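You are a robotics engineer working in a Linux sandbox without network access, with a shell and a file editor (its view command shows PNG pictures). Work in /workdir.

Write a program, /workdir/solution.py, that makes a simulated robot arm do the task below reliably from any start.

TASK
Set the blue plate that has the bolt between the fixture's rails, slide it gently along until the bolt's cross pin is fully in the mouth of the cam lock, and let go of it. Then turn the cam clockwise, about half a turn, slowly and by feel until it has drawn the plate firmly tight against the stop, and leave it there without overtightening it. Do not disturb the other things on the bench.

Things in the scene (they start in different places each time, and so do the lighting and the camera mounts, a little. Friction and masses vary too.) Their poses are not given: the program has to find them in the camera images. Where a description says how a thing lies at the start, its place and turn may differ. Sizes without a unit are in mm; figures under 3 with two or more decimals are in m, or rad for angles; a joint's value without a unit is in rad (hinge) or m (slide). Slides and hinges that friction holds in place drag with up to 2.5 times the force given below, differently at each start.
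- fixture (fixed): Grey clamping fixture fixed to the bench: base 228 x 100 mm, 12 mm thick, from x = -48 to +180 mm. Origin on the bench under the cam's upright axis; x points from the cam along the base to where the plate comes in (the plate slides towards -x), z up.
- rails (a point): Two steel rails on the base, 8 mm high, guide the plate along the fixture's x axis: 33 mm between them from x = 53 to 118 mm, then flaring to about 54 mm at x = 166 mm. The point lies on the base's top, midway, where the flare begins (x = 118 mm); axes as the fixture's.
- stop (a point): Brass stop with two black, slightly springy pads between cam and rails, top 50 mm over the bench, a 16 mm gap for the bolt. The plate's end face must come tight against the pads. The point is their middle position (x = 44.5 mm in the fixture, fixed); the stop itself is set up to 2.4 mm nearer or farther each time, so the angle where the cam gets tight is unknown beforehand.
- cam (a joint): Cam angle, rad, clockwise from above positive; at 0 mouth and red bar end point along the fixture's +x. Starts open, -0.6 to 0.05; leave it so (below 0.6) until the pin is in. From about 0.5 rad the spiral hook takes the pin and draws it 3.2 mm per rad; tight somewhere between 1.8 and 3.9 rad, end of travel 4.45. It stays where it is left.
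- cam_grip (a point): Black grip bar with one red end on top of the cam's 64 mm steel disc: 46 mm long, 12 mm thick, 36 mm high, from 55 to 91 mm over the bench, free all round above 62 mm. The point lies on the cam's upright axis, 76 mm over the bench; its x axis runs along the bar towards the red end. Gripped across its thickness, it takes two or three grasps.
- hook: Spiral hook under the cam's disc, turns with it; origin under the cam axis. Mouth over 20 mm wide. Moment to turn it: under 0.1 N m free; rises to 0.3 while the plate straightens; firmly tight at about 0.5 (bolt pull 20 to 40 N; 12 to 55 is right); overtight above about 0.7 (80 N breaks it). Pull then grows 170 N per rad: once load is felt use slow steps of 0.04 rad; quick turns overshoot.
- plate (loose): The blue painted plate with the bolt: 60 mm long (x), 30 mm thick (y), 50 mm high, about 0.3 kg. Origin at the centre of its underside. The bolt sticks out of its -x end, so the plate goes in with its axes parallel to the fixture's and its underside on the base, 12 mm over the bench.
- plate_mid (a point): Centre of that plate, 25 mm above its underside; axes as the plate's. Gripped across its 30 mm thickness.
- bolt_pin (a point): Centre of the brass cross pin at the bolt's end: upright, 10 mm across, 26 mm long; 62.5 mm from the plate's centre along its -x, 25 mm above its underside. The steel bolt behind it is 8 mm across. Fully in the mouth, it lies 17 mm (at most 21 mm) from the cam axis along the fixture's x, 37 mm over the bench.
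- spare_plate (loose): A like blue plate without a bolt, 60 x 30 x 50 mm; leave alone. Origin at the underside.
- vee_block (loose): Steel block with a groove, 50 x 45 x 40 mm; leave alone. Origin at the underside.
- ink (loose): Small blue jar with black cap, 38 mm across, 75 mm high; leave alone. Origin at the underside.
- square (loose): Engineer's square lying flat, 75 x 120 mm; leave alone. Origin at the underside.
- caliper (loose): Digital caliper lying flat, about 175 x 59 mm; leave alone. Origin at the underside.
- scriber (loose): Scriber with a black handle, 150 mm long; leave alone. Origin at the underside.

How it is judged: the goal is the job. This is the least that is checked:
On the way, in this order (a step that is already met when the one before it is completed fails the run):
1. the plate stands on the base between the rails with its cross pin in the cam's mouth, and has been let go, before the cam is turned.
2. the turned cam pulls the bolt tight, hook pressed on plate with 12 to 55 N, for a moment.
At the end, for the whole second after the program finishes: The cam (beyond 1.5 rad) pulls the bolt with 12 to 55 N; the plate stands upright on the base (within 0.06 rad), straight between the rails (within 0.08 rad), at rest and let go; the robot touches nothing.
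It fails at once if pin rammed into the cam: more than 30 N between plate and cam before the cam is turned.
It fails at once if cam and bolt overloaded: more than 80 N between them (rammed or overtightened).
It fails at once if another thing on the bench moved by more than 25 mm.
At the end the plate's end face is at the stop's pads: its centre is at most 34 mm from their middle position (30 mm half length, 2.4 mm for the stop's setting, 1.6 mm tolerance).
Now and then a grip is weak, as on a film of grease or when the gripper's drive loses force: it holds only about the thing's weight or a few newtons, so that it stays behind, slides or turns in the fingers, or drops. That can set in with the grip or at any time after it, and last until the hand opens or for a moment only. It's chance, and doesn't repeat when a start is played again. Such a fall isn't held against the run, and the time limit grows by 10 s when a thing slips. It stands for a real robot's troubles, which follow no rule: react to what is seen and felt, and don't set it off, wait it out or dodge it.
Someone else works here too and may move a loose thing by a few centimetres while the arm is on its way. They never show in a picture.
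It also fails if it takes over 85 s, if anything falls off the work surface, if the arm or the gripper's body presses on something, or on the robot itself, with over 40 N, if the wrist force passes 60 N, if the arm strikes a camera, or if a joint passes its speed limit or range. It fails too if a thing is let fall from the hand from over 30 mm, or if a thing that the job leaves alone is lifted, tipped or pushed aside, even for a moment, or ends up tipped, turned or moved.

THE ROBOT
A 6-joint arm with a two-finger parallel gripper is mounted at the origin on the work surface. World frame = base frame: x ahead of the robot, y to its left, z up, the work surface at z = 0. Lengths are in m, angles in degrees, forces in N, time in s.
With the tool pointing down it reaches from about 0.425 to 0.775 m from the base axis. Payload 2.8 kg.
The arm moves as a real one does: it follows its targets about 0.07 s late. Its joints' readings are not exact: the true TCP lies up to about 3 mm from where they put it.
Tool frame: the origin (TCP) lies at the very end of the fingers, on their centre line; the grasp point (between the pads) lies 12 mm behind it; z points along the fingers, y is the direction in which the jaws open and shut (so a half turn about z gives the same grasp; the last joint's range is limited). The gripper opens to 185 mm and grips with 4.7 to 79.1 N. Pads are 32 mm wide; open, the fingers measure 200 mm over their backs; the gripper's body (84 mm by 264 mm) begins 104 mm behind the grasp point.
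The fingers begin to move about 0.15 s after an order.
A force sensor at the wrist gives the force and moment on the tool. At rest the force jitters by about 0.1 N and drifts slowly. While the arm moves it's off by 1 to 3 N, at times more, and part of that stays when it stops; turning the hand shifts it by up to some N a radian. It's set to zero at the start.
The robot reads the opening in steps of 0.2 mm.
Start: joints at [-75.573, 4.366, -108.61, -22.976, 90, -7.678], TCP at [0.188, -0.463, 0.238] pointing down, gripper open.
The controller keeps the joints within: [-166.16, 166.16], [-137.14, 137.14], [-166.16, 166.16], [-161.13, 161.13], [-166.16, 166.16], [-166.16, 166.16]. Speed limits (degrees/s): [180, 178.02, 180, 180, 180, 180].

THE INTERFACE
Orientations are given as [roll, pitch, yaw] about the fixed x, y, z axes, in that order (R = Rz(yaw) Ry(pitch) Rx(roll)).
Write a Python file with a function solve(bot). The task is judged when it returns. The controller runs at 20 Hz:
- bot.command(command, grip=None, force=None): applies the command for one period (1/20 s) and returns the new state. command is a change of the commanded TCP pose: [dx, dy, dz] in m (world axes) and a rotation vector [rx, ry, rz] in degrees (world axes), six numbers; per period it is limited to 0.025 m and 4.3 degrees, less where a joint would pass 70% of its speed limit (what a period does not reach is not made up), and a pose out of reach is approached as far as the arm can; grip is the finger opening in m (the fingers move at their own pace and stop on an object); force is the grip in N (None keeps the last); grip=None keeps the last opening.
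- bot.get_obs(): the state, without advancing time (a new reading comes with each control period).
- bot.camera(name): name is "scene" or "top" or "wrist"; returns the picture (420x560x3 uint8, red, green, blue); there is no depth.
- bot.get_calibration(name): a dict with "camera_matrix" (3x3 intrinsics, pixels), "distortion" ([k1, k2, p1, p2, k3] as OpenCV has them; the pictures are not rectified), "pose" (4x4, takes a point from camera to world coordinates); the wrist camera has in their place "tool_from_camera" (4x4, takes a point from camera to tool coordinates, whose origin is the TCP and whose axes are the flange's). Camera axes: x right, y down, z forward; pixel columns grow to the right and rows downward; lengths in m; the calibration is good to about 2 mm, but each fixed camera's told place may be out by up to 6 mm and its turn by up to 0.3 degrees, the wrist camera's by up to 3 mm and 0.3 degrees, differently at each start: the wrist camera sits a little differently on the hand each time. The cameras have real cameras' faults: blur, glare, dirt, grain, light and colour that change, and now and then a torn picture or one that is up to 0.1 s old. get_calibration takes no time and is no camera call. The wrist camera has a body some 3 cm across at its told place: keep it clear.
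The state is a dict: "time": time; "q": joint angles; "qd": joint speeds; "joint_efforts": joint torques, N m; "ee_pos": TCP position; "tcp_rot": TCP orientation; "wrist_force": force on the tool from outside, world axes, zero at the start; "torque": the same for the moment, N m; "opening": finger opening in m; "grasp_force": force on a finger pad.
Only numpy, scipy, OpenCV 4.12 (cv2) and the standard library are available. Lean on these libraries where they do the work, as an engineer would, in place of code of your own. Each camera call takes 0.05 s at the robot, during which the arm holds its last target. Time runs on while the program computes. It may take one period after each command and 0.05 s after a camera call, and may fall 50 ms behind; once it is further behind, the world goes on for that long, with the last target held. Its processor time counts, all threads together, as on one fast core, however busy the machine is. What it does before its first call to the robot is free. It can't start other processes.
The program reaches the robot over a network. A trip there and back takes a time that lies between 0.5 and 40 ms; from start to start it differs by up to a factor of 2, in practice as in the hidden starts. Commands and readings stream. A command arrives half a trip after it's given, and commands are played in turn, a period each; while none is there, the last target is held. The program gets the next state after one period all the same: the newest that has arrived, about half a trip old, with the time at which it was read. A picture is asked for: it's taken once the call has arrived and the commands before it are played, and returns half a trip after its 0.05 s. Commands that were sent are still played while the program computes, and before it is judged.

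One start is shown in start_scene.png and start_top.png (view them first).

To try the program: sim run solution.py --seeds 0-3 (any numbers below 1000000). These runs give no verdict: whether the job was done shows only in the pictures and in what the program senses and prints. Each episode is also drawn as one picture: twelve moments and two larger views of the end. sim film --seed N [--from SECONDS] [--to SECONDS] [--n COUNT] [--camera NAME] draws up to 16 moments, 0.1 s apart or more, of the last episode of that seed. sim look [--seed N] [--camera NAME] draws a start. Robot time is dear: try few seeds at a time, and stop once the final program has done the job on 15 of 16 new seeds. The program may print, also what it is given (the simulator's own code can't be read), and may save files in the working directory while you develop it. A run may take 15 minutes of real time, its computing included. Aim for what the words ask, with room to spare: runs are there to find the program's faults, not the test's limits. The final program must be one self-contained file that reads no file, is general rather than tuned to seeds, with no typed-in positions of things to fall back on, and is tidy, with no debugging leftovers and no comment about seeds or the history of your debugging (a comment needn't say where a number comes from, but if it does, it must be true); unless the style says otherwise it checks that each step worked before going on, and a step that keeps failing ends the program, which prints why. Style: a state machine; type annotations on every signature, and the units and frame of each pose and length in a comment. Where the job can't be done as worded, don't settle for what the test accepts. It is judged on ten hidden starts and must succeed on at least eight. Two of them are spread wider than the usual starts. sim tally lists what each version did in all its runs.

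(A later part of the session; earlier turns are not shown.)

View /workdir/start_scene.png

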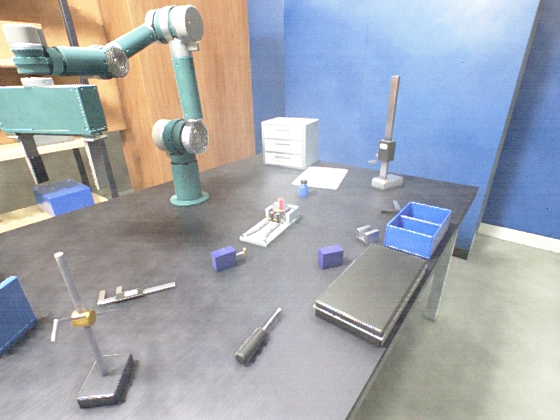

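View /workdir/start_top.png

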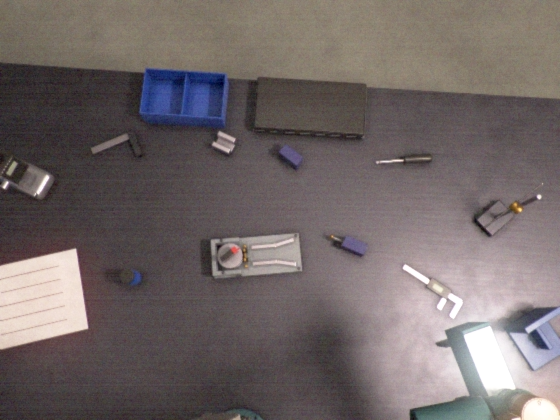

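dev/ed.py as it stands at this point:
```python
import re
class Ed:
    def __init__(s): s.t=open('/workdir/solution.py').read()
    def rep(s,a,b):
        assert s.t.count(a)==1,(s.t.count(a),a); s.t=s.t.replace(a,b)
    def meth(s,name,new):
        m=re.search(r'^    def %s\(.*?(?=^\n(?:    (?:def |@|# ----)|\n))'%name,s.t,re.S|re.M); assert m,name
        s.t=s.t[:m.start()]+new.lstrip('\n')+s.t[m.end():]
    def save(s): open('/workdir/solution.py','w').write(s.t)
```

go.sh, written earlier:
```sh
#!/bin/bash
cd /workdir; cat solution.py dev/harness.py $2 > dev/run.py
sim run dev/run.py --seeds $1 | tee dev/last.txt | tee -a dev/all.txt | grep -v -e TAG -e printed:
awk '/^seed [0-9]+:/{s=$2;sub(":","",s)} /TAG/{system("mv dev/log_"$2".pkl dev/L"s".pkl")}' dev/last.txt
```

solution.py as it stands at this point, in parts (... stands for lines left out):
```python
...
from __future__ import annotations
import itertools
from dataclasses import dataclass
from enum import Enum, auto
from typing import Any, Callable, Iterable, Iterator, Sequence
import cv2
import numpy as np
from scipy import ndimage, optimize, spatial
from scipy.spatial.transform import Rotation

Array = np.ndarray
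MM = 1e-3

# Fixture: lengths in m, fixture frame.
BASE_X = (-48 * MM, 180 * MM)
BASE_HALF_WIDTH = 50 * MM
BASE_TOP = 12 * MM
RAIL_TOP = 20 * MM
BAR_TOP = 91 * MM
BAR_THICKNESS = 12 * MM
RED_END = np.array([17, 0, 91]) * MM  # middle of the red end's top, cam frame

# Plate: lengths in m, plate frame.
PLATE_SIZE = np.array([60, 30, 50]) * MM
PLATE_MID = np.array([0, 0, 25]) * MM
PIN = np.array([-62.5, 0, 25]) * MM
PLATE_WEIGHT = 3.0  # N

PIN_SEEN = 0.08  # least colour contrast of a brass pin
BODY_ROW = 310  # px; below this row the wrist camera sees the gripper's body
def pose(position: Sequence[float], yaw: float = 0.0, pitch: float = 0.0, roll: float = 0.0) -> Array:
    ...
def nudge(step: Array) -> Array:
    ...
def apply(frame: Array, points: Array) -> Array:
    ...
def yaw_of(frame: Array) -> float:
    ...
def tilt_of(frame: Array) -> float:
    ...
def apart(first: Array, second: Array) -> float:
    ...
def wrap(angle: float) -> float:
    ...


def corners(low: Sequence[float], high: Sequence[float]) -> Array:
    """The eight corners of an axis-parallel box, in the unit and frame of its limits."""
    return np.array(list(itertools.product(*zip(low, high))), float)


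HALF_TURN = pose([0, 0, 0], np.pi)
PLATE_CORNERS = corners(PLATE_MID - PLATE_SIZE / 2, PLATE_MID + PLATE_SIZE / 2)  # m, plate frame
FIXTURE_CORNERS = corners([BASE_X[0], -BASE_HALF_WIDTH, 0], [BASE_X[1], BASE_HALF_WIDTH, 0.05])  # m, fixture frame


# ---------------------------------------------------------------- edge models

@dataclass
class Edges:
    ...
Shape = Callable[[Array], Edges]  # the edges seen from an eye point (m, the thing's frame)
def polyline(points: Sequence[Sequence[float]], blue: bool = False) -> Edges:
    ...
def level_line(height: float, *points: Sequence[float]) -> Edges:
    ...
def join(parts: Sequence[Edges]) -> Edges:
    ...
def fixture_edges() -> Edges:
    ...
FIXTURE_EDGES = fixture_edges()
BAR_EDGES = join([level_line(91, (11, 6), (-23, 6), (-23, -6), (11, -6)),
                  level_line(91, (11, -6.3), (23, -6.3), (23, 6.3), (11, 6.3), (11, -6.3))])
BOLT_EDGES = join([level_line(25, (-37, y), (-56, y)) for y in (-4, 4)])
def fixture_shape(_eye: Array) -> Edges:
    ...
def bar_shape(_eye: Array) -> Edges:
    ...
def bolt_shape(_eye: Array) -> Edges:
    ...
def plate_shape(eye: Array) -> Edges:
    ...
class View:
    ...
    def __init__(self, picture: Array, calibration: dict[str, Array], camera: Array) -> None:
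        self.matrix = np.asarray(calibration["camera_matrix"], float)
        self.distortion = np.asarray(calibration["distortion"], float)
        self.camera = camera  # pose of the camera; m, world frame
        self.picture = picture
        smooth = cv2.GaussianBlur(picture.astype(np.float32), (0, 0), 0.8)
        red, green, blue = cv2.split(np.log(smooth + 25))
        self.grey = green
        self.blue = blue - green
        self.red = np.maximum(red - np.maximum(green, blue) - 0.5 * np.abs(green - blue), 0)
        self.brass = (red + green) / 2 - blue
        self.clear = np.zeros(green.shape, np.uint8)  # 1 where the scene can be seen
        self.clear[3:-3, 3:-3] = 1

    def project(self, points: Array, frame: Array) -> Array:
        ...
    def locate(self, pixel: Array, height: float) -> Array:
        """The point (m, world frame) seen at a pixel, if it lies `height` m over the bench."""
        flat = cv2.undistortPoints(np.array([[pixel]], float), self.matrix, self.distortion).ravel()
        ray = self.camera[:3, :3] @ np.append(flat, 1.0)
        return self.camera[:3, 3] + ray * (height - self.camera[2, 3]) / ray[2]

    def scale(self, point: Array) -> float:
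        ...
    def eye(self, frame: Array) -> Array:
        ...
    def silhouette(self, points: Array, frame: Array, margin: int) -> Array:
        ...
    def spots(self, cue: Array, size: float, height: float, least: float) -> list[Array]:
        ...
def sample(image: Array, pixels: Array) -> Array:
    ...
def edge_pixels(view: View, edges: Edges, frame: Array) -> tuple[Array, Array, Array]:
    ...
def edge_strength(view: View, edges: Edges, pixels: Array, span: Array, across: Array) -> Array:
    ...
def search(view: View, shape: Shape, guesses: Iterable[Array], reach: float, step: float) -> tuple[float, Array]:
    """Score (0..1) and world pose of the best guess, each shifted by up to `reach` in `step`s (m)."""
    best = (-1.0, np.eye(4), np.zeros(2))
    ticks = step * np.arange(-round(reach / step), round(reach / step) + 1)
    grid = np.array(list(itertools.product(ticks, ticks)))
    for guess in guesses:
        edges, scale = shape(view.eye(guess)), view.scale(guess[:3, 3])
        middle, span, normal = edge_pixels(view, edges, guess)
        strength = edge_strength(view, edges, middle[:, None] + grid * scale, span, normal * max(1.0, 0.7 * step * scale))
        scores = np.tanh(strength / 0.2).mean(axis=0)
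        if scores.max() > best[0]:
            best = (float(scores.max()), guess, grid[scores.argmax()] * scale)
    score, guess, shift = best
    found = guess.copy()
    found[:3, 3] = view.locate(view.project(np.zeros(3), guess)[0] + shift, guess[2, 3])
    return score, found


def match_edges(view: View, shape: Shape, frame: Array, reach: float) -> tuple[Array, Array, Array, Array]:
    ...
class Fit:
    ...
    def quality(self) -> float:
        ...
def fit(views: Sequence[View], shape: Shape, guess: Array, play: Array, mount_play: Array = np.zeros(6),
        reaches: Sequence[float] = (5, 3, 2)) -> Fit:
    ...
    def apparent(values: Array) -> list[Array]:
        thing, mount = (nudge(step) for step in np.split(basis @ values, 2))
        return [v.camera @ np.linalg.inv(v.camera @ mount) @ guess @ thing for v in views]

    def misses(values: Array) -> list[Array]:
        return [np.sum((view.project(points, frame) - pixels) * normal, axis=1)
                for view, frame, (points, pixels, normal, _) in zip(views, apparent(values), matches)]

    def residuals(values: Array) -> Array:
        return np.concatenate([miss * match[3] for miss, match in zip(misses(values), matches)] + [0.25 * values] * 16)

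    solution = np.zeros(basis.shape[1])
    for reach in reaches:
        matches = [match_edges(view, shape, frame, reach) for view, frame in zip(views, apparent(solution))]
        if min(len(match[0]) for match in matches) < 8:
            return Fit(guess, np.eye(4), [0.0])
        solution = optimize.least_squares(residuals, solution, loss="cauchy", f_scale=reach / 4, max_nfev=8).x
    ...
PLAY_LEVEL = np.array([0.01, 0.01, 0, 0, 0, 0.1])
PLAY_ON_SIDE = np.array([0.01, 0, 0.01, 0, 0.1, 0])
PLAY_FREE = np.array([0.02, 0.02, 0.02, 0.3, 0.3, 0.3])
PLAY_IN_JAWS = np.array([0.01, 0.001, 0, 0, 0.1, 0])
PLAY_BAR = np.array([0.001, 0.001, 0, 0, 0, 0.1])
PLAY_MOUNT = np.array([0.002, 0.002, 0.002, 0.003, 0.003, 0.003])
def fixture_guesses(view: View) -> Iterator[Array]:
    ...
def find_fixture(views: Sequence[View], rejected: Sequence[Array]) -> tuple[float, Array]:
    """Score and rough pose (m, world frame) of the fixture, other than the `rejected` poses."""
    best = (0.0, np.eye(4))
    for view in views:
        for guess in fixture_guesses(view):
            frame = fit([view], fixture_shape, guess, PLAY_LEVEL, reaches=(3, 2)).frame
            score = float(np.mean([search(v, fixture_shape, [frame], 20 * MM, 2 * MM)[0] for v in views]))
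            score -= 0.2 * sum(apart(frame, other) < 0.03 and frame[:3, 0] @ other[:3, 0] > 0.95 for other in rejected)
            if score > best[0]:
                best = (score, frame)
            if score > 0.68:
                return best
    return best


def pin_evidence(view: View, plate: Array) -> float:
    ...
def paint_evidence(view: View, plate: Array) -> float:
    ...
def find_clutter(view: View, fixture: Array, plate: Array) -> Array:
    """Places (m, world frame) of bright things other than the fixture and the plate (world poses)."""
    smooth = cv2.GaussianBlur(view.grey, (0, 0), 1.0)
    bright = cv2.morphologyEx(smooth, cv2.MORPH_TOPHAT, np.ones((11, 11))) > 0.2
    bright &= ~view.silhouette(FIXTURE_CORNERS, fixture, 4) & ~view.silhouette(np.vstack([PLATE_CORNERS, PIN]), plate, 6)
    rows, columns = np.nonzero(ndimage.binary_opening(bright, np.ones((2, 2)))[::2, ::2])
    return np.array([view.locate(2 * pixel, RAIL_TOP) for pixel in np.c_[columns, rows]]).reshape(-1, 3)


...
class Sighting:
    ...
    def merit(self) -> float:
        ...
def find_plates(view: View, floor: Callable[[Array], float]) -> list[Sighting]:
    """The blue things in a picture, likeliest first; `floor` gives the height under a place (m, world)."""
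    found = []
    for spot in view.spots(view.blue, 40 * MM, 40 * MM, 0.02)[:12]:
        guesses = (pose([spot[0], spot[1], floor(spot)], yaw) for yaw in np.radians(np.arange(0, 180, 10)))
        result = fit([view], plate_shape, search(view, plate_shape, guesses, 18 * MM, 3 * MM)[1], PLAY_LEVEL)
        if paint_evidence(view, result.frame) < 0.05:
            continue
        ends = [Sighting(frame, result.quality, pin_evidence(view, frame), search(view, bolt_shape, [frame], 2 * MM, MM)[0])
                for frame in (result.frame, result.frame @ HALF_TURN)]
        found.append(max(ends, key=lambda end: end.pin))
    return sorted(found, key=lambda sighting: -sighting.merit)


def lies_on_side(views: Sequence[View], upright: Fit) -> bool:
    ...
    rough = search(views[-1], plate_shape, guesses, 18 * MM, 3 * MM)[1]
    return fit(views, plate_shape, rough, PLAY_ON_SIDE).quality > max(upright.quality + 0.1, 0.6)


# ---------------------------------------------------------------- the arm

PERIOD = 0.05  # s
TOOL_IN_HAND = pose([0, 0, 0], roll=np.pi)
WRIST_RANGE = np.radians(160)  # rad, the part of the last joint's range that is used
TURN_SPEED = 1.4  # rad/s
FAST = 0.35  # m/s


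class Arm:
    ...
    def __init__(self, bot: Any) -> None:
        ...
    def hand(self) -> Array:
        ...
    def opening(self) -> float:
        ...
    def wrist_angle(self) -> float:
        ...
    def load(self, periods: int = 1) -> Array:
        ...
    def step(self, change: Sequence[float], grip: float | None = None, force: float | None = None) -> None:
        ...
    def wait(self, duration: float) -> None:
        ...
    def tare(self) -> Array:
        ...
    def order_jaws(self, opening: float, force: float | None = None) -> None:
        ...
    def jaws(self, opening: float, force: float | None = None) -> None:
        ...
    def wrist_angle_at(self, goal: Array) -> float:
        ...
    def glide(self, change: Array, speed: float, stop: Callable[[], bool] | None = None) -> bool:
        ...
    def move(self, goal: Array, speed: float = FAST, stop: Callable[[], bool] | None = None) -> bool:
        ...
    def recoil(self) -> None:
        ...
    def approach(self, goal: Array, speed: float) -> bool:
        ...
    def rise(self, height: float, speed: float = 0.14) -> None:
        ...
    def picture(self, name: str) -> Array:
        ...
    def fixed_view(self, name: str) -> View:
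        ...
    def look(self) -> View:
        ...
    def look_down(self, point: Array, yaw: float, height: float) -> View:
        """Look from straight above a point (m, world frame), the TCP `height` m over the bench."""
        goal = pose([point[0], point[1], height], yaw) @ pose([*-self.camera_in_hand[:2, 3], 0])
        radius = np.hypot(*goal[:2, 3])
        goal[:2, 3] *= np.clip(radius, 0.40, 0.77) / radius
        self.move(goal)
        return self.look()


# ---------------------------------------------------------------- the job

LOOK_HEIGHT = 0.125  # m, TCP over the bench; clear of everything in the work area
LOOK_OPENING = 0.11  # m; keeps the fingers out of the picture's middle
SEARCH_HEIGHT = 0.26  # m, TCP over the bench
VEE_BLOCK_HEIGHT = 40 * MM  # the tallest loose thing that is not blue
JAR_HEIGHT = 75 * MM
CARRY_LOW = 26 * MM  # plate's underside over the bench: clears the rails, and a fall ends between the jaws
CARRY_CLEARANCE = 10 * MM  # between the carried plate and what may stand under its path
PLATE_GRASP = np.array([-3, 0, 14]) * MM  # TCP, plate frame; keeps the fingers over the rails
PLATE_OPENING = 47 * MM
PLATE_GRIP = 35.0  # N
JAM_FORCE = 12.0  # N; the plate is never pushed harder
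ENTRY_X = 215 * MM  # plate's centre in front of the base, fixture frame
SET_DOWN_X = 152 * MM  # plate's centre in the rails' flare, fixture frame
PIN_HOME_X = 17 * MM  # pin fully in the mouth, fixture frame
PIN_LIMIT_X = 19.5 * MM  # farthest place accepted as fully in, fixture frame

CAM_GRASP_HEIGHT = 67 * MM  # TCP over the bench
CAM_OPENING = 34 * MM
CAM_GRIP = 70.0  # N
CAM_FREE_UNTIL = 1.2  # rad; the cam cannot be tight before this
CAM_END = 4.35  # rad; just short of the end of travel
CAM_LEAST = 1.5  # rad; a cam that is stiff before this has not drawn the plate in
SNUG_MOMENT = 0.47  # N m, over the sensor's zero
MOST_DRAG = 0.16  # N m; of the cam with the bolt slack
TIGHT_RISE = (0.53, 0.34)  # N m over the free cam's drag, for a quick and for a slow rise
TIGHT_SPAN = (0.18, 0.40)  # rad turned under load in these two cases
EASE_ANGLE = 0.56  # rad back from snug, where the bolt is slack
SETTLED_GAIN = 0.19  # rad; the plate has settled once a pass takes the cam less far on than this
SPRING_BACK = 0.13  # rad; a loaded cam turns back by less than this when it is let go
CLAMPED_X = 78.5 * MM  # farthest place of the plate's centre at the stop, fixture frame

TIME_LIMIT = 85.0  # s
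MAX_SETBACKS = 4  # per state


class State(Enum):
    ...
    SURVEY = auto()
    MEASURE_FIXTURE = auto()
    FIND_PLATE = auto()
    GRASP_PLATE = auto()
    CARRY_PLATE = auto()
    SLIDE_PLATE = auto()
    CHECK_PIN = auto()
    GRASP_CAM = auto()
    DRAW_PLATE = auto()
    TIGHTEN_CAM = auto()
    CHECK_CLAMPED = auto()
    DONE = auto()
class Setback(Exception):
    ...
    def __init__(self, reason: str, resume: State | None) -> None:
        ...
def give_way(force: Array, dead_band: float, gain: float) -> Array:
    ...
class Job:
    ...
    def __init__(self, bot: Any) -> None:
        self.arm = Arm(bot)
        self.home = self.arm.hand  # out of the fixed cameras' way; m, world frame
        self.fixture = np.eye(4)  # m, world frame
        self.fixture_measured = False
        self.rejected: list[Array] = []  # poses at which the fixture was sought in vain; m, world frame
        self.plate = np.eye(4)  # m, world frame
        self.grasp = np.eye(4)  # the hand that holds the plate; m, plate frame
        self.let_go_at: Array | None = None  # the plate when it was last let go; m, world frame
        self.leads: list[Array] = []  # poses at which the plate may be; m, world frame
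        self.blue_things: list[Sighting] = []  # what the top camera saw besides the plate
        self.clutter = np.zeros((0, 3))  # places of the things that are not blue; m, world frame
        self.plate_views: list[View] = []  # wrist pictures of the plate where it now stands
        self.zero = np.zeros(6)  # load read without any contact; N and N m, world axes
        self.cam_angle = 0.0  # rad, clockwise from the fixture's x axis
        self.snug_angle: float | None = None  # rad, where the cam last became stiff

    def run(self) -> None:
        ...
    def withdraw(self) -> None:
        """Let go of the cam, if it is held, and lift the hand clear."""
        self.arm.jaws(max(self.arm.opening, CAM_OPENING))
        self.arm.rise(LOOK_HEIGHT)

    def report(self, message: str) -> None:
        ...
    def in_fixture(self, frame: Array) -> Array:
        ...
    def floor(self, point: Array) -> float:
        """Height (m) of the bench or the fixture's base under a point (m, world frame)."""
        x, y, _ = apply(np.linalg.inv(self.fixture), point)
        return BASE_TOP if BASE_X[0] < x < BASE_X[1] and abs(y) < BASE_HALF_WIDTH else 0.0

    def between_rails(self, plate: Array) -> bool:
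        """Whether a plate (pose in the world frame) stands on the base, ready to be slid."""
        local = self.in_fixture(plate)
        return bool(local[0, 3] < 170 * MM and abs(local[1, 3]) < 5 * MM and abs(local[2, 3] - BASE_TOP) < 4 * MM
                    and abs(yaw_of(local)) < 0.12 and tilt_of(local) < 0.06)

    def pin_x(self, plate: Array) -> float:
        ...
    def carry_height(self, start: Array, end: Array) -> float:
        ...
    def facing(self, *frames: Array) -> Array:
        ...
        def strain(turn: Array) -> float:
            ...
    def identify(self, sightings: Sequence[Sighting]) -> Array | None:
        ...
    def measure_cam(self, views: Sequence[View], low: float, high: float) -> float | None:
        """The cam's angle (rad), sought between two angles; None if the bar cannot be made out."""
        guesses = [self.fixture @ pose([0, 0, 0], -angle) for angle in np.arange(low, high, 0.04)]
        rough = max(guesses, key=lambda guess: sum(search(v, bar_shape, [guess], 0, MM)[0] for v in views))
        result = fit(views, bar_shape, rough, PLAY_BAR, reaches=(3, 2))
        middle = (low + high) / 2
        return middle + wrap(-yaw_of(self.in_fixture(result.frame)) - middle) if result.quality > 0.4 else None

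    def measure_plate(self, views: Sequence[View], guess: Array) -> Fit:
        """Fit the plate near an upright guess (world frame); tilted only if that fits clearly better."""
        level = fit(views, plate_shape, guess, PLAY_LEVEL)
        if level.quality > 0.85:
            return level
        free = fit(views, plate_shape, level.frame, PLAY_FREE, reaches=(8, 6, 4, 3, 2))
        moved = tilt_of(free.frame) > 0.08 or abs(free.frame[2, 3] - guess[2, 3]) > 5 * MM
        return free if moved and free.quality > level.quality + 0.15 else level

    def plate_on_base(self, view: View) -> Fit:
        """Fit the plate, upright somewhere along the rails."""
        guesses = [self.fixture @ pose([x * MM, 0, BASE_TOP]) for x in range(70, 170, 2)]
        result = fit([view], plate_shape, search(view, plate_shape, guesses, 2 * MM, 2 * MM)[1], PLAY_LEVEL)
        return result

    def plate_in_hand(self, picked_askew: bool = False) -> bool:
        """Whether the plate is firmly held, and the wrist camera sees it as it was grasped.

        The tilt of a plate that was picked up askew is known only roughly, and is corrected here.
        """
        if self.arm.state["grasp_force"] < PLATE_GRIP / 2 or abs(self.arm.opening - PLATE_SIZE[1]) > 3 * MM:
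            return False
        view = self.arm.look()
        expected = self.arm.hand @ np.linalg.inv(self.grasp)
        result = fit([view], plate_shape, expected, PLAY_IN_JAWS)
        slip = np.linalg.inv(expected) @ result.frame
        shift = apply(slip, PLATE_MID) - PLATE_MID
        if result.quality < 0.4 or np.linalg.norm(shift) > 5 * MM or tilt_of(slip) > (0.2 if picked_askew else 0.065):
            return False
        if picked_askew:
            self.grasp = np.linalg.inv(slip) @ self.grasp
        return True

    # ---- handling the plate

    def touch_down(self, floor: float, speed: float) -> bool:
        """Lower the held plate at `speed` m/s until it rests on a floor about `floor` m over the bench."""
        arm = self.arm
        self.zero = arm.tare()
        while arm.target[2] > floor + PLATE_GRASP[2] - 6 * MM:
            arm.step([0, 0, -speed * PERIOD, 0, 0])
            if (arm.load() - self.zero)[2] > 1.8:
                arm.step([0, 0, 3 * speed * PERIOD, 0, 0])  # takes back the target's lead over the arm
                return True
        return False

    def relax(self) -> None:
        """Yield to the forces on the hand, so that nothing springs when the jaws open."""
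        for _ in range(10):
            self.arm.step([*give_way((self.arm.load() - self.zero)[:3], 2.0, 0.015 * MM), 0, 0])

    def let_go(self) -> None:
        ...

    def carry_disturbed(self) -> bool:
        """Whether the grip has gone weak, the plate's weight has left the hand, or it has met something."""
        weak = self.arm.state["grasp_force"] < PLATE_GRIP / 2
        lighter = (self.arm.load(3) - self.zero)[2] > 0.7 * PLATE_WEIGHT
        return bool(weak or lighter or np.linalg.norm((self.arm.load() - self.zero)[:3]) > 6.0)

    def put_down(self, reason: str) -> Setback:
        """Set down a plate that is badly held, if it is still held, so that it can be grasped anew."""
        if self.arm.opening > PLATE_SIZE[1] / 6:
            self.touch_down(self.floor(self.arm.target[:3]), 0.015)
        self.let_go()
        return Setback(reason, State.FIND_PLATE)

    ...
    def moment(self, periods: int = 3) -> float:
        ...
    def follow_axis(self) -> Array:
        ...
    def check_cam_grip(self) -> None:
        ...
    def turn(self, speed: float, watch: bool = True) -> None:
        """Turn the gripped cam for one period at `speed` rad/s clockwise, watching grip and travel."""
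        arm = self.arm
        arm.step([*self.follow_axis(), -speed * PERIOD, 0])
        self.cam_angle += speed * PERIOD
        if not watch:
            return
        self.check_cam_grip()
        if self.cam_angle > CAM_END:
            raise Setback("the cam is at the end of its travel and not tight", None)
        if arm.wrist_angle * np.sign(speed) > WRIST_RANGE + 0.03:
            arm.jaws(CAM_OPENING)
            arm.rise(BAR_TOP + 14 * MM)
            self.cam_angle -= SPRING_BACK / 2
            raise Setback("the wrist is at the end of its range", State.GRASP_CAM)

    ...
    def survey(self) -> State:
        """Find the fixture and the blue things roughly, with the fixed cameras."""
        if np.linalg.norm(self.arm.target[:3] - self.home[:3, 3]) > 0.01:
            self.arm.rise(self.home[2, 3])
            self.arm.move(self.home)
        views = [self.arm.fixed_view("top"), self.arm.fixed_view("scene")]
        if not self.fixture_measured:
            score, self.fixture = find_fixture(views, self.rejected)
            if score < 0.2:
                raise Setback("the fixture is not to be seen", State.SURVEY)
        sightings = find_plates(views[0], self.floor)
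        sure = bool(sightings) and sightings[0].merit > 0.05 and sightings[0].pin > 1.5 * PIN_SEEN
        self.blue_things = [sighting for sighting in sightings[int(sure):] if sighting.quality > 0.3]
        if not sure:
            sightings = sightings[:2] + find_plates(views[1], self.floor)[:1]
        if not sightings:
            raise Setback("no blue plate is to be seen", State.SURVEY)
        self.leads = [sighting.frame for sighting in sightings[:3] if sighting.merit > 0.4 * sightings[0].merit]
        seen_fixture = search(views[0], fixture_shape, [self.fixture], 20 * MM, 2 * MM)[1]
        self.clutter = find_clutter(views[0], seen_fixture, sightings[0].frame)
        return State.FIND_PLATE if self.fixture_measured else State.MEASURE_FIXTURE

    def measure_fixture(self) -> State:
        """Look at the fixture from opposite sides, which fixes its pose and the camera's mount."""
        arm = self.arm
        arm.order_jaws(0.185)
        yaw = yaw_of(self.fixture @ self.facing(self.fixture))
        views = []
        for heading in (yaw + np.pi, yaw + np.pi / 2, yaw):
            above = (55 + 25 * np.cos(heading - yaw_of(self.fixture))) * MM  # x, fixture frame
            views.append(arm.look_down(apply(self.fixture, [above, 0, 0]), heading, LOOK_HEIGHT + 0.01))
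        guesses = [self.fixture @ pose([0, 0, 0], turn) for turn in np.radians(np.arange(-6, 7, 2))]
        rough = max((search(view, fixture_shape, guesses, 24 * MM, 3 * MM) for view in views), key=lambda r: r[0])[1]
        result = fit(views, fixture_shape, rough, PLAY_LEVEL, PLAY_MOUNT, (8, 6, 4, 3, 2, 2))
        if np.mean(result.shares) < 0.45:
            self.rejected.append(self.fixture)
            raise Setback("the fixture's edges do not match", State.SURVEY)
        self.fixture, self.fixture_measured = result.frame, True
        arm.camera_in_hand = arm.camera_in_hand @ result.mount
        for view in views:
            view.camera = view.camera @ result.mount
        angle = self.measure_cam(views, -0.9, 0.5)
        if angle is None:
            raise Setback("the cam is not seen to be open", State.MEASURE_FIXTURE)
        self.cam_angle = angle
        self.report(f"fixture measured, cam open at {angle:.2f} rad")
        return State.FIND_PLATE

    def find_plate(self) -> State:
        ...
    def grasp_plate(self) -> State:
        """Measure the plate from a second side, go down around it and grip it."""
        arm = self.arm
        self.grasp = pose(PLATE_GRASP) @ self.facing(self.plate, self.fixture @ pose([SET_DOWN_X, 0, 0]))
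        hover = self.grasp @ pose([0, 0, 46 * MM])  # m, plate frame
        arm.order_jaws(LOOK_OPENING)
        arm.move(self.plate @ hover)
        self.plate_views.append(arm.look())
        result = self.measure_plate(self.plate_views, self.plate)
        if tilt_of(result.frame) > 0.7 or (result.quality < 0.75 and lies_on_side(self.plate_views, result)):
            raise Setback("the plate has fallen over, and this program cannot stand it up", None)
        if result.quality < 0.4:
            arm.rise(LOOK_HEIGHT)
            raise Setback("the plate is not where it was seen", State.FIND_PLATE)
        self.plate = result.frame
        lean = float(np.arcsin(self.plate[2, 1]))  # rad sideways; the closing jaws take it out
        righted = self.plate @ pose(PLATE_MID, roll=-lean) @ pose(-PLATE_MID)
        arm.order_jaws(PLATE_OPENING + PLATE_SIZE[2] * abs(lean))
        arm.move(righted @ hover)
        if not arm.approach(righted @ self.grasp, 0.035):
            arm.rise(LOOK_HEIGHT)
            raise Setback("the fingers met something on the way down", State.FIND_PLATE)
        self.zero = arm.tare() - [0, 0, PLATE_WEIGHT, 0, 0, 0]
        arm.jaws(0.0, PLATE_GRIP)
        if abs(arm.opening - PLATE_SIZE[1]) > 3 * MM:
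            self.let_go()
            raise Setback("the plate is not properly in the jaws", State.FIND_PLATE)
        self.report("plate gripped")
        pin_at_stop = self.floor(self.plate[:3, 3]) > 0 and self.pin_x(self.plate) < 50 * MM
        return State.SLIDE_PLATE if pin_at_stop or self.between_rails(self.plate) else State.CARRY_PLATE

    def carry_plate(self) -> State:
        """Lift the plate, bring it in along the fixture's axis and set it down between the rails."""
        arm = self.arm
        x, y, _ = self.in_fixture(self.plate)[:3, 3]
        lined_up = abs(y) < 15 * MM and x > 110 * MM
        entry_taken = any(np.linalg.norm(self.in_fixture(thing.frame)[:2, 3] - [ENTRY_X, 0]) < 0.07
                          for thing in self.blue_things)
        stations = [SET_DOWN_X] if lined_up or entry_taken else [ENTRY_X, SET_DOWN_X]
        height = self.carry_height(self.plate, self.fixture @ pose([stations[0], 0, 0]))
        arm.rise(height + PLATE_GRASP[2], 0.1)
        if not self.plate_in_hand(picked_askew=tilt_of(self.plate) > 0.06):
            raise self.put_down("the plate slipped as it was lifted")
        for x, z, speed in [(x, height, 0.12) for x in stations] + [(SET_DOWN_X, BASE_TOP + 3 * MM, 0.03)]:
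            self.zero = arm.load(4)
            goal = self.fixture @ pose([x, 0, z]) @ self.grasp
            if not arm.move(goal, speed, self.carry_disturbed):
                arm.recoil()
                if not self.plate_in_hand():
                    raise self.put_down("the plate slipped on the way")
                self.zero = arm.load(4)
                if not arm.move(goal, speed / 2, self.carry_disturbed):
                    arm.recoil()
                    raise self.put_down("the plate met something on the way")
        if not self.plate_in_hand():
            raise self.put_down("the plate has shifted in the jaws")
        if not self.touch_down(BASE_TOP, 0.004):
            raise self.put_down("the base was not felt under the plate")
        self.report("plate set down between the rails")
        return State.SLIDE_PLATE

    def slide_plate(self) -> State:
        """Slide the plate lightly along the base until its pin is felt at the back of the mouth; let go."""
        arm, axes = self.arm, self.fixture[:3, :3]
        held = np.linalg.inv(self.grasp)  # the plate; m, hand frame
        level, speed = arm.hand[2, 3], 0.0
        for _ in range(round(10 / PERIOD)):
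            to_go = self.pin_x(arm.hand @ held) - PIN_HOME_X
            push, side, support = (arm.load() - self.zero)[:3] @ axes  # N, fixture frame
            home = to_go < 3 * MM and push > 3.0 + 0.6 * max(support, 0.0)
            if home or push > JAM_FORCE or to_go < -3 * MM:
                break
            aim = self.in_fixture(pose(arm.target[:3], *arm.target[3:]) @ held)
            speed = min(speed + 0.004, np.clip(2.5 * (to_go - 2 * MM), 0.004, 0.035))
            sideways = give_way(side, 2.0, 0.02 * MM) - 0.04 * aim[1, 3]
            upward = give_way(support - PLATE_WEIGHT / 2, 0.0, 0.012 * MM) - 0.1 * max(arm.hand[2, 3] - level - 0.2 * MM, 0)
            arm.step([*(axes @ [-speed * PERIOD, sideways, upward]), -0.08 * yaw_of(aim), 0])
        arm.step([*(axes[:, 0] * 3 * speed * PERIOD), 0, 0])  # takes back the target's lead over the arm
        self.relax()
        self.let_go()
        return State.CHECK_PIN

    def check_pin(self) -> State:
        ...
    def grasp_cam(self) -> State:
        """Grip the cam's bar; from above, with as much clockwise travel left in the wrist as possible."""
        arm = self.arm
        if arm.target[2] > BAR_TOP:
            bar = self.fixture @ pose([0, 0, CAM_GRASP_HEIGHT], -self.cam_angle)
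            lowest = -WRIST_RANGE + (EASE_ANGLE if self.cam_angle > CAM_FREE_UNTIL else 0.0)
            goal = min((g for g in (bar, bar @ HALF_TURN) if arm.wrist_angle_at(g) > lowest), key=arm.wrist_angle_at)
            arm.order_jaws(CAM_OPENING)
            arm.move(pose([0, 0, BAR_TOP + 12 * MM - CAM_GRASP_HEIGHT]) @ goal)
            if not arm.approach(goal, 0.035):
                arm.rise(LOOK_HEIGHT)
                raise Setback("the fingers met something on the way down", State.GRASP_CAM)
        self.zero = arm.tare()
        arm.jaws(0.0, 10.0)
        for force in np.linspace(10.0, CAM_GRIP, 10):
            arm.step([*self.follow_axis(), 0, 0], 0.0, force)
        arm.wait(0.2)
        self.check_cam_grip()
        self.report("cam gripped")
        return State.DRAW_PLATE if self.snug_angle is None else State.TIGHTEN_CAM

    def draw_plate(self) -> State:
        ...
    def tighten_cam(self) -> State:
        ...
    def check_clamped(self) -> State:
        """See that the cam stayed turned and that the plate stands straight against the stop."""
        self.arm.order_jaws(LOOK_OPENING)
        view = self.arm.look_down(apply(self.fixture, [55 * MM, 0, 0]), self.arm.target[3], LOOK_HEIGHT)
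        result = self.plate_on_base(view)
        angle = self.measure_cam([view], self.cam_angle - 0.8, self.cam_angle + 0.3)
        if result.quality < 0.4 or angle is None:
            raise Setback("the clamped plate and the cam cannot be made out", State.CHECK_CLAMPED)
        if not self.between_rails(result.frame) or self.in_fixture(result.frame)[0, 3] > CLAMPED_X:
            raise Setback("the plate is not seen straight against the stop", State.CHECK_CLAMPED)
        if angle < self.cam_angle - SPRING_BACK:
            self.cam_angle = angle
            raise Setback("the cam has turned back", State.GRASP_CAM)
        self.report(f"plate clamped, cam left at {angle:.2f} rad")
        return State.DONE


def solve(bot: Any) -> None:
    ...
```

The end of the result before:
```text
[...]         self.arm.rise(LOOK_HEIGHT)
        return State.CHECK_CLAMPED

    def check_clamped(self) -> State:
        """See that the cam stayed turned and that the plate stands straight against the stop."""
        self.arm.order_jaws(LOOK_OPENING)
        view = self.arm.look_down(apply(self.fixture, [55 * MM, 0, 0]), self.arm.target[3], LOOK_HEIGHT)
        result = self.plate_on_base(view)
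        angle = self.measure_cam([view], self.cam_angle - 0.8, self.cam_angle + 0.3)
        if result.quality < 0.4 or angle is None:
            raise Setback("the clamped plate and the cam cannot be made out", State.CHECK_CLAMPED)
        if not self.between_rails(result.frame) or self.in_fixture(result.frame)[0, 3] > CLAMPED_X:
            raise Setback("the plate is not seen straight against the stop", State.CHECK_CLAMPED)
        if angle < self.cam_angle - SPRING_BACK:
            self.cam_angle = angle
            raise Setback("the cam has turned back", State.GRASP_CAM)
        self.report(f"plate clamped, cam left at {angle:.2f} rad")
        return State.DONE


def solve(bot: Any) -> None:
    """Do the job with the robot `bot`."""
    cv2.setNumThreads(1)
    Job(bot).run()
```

```bash
cd /workdir/dev; python3 - <<'E'
from ed import *
e=Ed()
e.rep("> WRIST_RANGE + 0.03","> WRIST_RANGE")
e.rep('''        if tilt_of(result.frame) > 0.7 or (result.quality < 0.75 and lies_on_side(self.plate_views, result)):
            raise Setback("the plate has fallen over, and this program cannot stand it up", None)
''','''        if self.let_go_at is not None and (tilt_of(result.frame) > 0.7 or lies_on_side(self.plate_views, result)):
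            arm.rise(LOOK_HEIGHT)
            raise Setback("the plate has fallen over, and this program cannot stand it up", State.FIND_PLATE)
''')
e.rep('''        if level.quality > 0.85:
            return level''','''        if level.quality > 0.85 or self.let_go_at is None:
            return level''')
e.rep("tilted only if that fits clearly better.","tilted if, once handled, that fits better.")
e.meth('touch_down','''
    def touch_down(self, floor: float, speed: float, force: float) -> bool:
        """Lower the held plate at `speed` m/s until a floor about `floor` m over the bench bears `force` N."""
        arm = self.arm
        self.zero = arm.tare()
        while arm.target[2] > floor + PLATE_GRASP[2] - 6 * MM:
            arm.step([0, 0, -speed * PERIOD, 0, 0])
            if (arm.load() - self.zero)[2] > force:
                arm.step([0, 0, 3 * speed * PERIOD, 0, 0])  # takes back the target's lead over the arm
                return True
        return False
''')
e.rep("self.floor(self.arm.target[:3]), 0.015)","self.floor(self.arm.target[:3]), 0.013, 3.5)")
e.rep("self.touch_down(BASE_TOP, 0.004)","self.touch_down(BASE_TOP, 0.004, 1.8)")
e.rep('''        for x, z, speed in [(x, height, 0.12) for x in stations] + [(SET_DOWN_X, BASE_TOP + 3 * MM, 0.03)]:
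            self.zero = arm.load(4)
            goal = self.fixture @ pose([x, 0, z]) @ self.grasp
            if not arm.move(goal, speed, self.carry_disturbed):
                arm.recoil()
                if not self.plate_in_hand():
                    raise self.put_down("the plate slipped on the way")
                self.zero = arm.load(4)
                if not arm.move(goal, speed / 2, self.carry_disturbed):
                    arm.recoil()
                    raise self.put_down("the plate met something on the way")
''','''        for station in stations:
            self.carry_to([station, 0, height], 0.12)
        self.carry_to([SET_DOWN_X, 0, BASE_TOP + 3 * MM], 0.025)
''')
e.rep('''    def put_down(''','''    def carry_to(self, place: Sequence[float], speed: float) -> None:
        """Carry the plate to a place (m, fixture frame) at `speed` m/s, stopping to look if disturbed."""
        for pace in (speed, speed / 2):
            self.zero = self.arm.load(4)
            if self.arm.move(self.fixture @ pose(place) @ self.grasp, pace, self.carry_disturbed):
                return
            self.arm.recoil()
            self.relax()
            if not self.plate_in_hand():
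                raise self.put_down("the plate slipped on the way")
        raise self.put_down("the plate met something on the way")

    def put_down(''')
e.rep("Yield to the forces on the hand, so that nothing springs when the jaws open.","Yield to the forces on the hand, so that it stops pressing the plate against anything.")
e.rep("sighting.merit > 0.4 * sightings[0].merit","sighting.merit >= 0.4 * sightings[0].merit")
e.rep('''        middle = (low + high) / 2
        return middle + wrap(-yaw_of(self.in_fixture(result.frame)) - middle) if result.quality > 0.4 else None
''','''        if np.mean(result.shares) < 0.4:
            return None
        middle = (low + high) / 2
        return middle + wrap(-yaw_of(self.in_fixture(result.frame)) - middle)
''')
e.rep('''        result = fit([view], plate_shape, search(view, plate_shape, guesses, 2 * MM, 2 * MM)[1], PLAY_LEVEL)
        return result
''','''        return fit([view], plate_shape, search(view, plate_shape, guesses, 2 * MM, 2 * MM)[1], PLAY_LEVEL)
''')
e.rep("if angle < self.cam_angle - SPRING_BACK:","if angle < self.cam_angle - 1.5 * SPRING_BACK:")
e.rep('''        strength = edge_strength(view, edges, middle[:, None] + grid * scale, span, normal * max(1.0, 0.7 * step * scale))
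''','''        across = normal * max(1.0, 0.7 * step * scale)  # px
        strength = edge_strength(view, edges, middle[:, None] + grid * scale, span, across)
''')
e.rep('''    bright &= ~view.silhouette(FIXTURE_CORNERS, fixture, 4) & ~view''','''    bright &= ~view.silhouette(FIXTURE_CORNERS, fixture, 4)
    bright &= ~view''')
e.rep("pin_evidence(view, frame), search(","pin_evidence(view, frame),\n                         search(")
e.rep('''            upward = give_way(support - PLATE_WEIGHT / 2, 0.0, 0.012 * MM) - 0.1 * max(arm.hand[2, 3] - level - 0.2 * MM, 0)
''','''            lifted = max(arm.hand[2, 3] - level - 0.2 * MM, 0.0)  # m; a lifted pin catches on the cam's disc
            upward = give_way(support - PLATE_WEIGHT / 2, 0.0, 0.012 * MM) - 0.1 * lifted  # m, fixture z
''')
e.rep('''    def residuals(values: Array) -> Array:
        return np.concatenate([miss * match[3] for miss, match in zip(misses(values), matches)] + [0.25 * values] * 16)
''','''    def residuals(values: Array) -> Array:
        prior = [0.25 * values] * 16  # in small parts, so that the robust loss does not discount it
        return np.concatenate([miss * match[3] for miss, match in zip(misses(values), matches)] + prior)
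''')
for line,c in [("JAR_HEIGHT = 75 * MM","m over the bench"),("PLATE_OPENING = 47 * MM","m between the pads"),("CAM_OPENING = 34 * MM","m between the pads"),
 ("TOOL_IN_HAND = pose([0, 0, 0], roll=np.pi)","the robot's tool frame; m, hand frame"),("HALF_TURN = pose([0, 0, 0], np.pi)","about z of the frame it is applied to"),
 ("pose([*-self.camera_in_hand[:2, 3], 0])","m, world frame"),("pose(PLATE_MID, roll=-lean) @ pose(-PLATE_MID)","m, world frame"),
 ("x, y, _ = self.in_fixture(self.plate)[:3, 3]","m, fixture frame"),("x, y, _ = apply(np.linalg.inv(self.fixture), point)","m, fixture frame"),("local = self.in_fixture(plate)","m, fixture frame"),
 ("else [ENTRY_X, SET_DOWN_X]","x in m, fixture frame"),("pose([stations[0], 0, 0]))","m over the bench"),
 ("level, speed = arm.hand[2, 3], 0.0","m over the bench, m/s"),("self.pin_x(arm.hand @ held) - PIN_HOME_X","m, fixture x"),("*arm.target[3:]) @ held)","m, fixture frame"),("- 0.04 * aim[1, 3]","m, fixture y"),
 ("CAM_GRASP_HEIGHT], -self.cam_angle)","m, world frame"),("expected = self.arm.hand @ np.linalg.inv(self.grasp)","m, world frame"),("np.linalg.inv(expected) @ result.frame","m, plate frame"),("apply(slip, PLATE_MID) - PLATE_MID","m, plate frame"),
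 ("[self.fixture], 20 * MM, 2 * MM)[1]","m, world frame"),("for x in range(70, 170, 2)]","m, world frame"),("np.arange(low, high, 0.04)]","m, world"),("np.radians(np.arange(-6, 7, 2))]","m, world"),("PLAY_LEVEL, reaches=(3, 2)).frame","m, world frame")]:
    e.rep(line+"\n",line+"  # "+c+"\n")
for a in ["the tallest loose thing","plate's underside over the bench: ","between the carried plate","TCP, plate frame","plate's centre in front","plate's centre in the rails","pin fully in the mouth, f","farthest place accepted","farthest place of the"]:
    e.rep("# "+a,"# m, "+a)
e.rep("MM  # TCP over the bench","MM  # m, TCP over the bench")
e.rep("# N; the plate is never pushed harder","# N; sliding stops at this push")
e.rep("# what the top camera saw besides the plate","# the other blue things that have been seen")
e.rep('"""Let go of the cam, if it is held, and lift the hand clear."""','"""Open the jaws, in case they hold the cam, and lift the hand clear."""')
e.save()
E
awk 'length>120' ../solution.py
cat > exp4.py <<'E'

Job.facing=lambda s,*f: HALF_TURN if s.fixture_measured else np.eye(4)
_gc=Job.grasp_cam
def gc(s):
    global WRIST_RANGE
    r=_gc(s); WRIST_RANGE=np.radians(160) if s.cam_angle>1 else s.arm.wrist_angle+2.85; 
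    return r
def gc2(s):
    global WRIST_RANGE
    WRIST_RANGE=np.radians(160); return gc(s)
Job.grasp_cam=gc2
E
./go.sh 7 dev/exp4.py; ./go.sh 118 dev/hkE.py
```

```text
seed 7: ran (59.43 s, 1.53 s of it while the program computed)
  peaks (forces smoothed over 0.04 s; joint_speed as a share of its limit): {'wrist_N': 27.12, 'joint_speed': 0.54}
      8.1 s  fixture measured, cam open at -0.07 rad
     16.2 s  plate gripped
     21.7 s  plate set down between the rails
     28.2 s  plate let go with its pin 17.1 mm from the cam's axis
     32.5 s  cam gripped
     39.7 s  DRAW_PLATE: the wrist is at the end of its range
     45.6 s  cam gripped
     46.4 s  cam stiff at 2.94 rad
     48.8 s  cam stiff at 3.01 rad
     54.7 s  tight at 3.03 rad with 0.53 N m
     57.9 s  plate clamped, cam left at 2.95 rad
     57.9 s  done
seed 7 drawn, picture: /workdir/pics/film_38_7.png
1 run
seed 118: ran (83.99 s, 4.67 s of it while the program computed)
  peaks (forces smoothed over 0.04 s; joint_speed as a share of its limit): {'wrist_N': 27.93, 'joint_speed': 0.46}; upsets: ['plate was moved 15 mm at 4.6 s']
     10.7 s  fixture measured, cam open at -0.31 rad
     18.4 s  plate gripped
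    HOOK on 23.2083 208.96160903233522 -0.09331087604014243 40.56574086787339
     28.4 s  CARRY_PLATE: the plate slipped on the way
     34.2 s  plate gripped
     40.3 s  CARRY_PLATE: the plate met something on the way
     46.1 s  plate gripped
     50.3 s  plate set down between the rails
     57.1 s  plate let go with its pin 16.3 mm from the cam's axis
     63.5 s  cam gripped
     68.2 s  cam stiff at 2.10 rad
     71.0 s  cam stiff at 2.30 rad
     73.2 s  cam stiff at 2.38 rad
     79.1 s  tight at 2.40 rad with 0.60 N m
     82.4 s  plate clamped, cam left at 2.28 rad
     82.4 s  done
seed 118 drawn, picture: /workdir/pics/film_39_118.png
1 run
```

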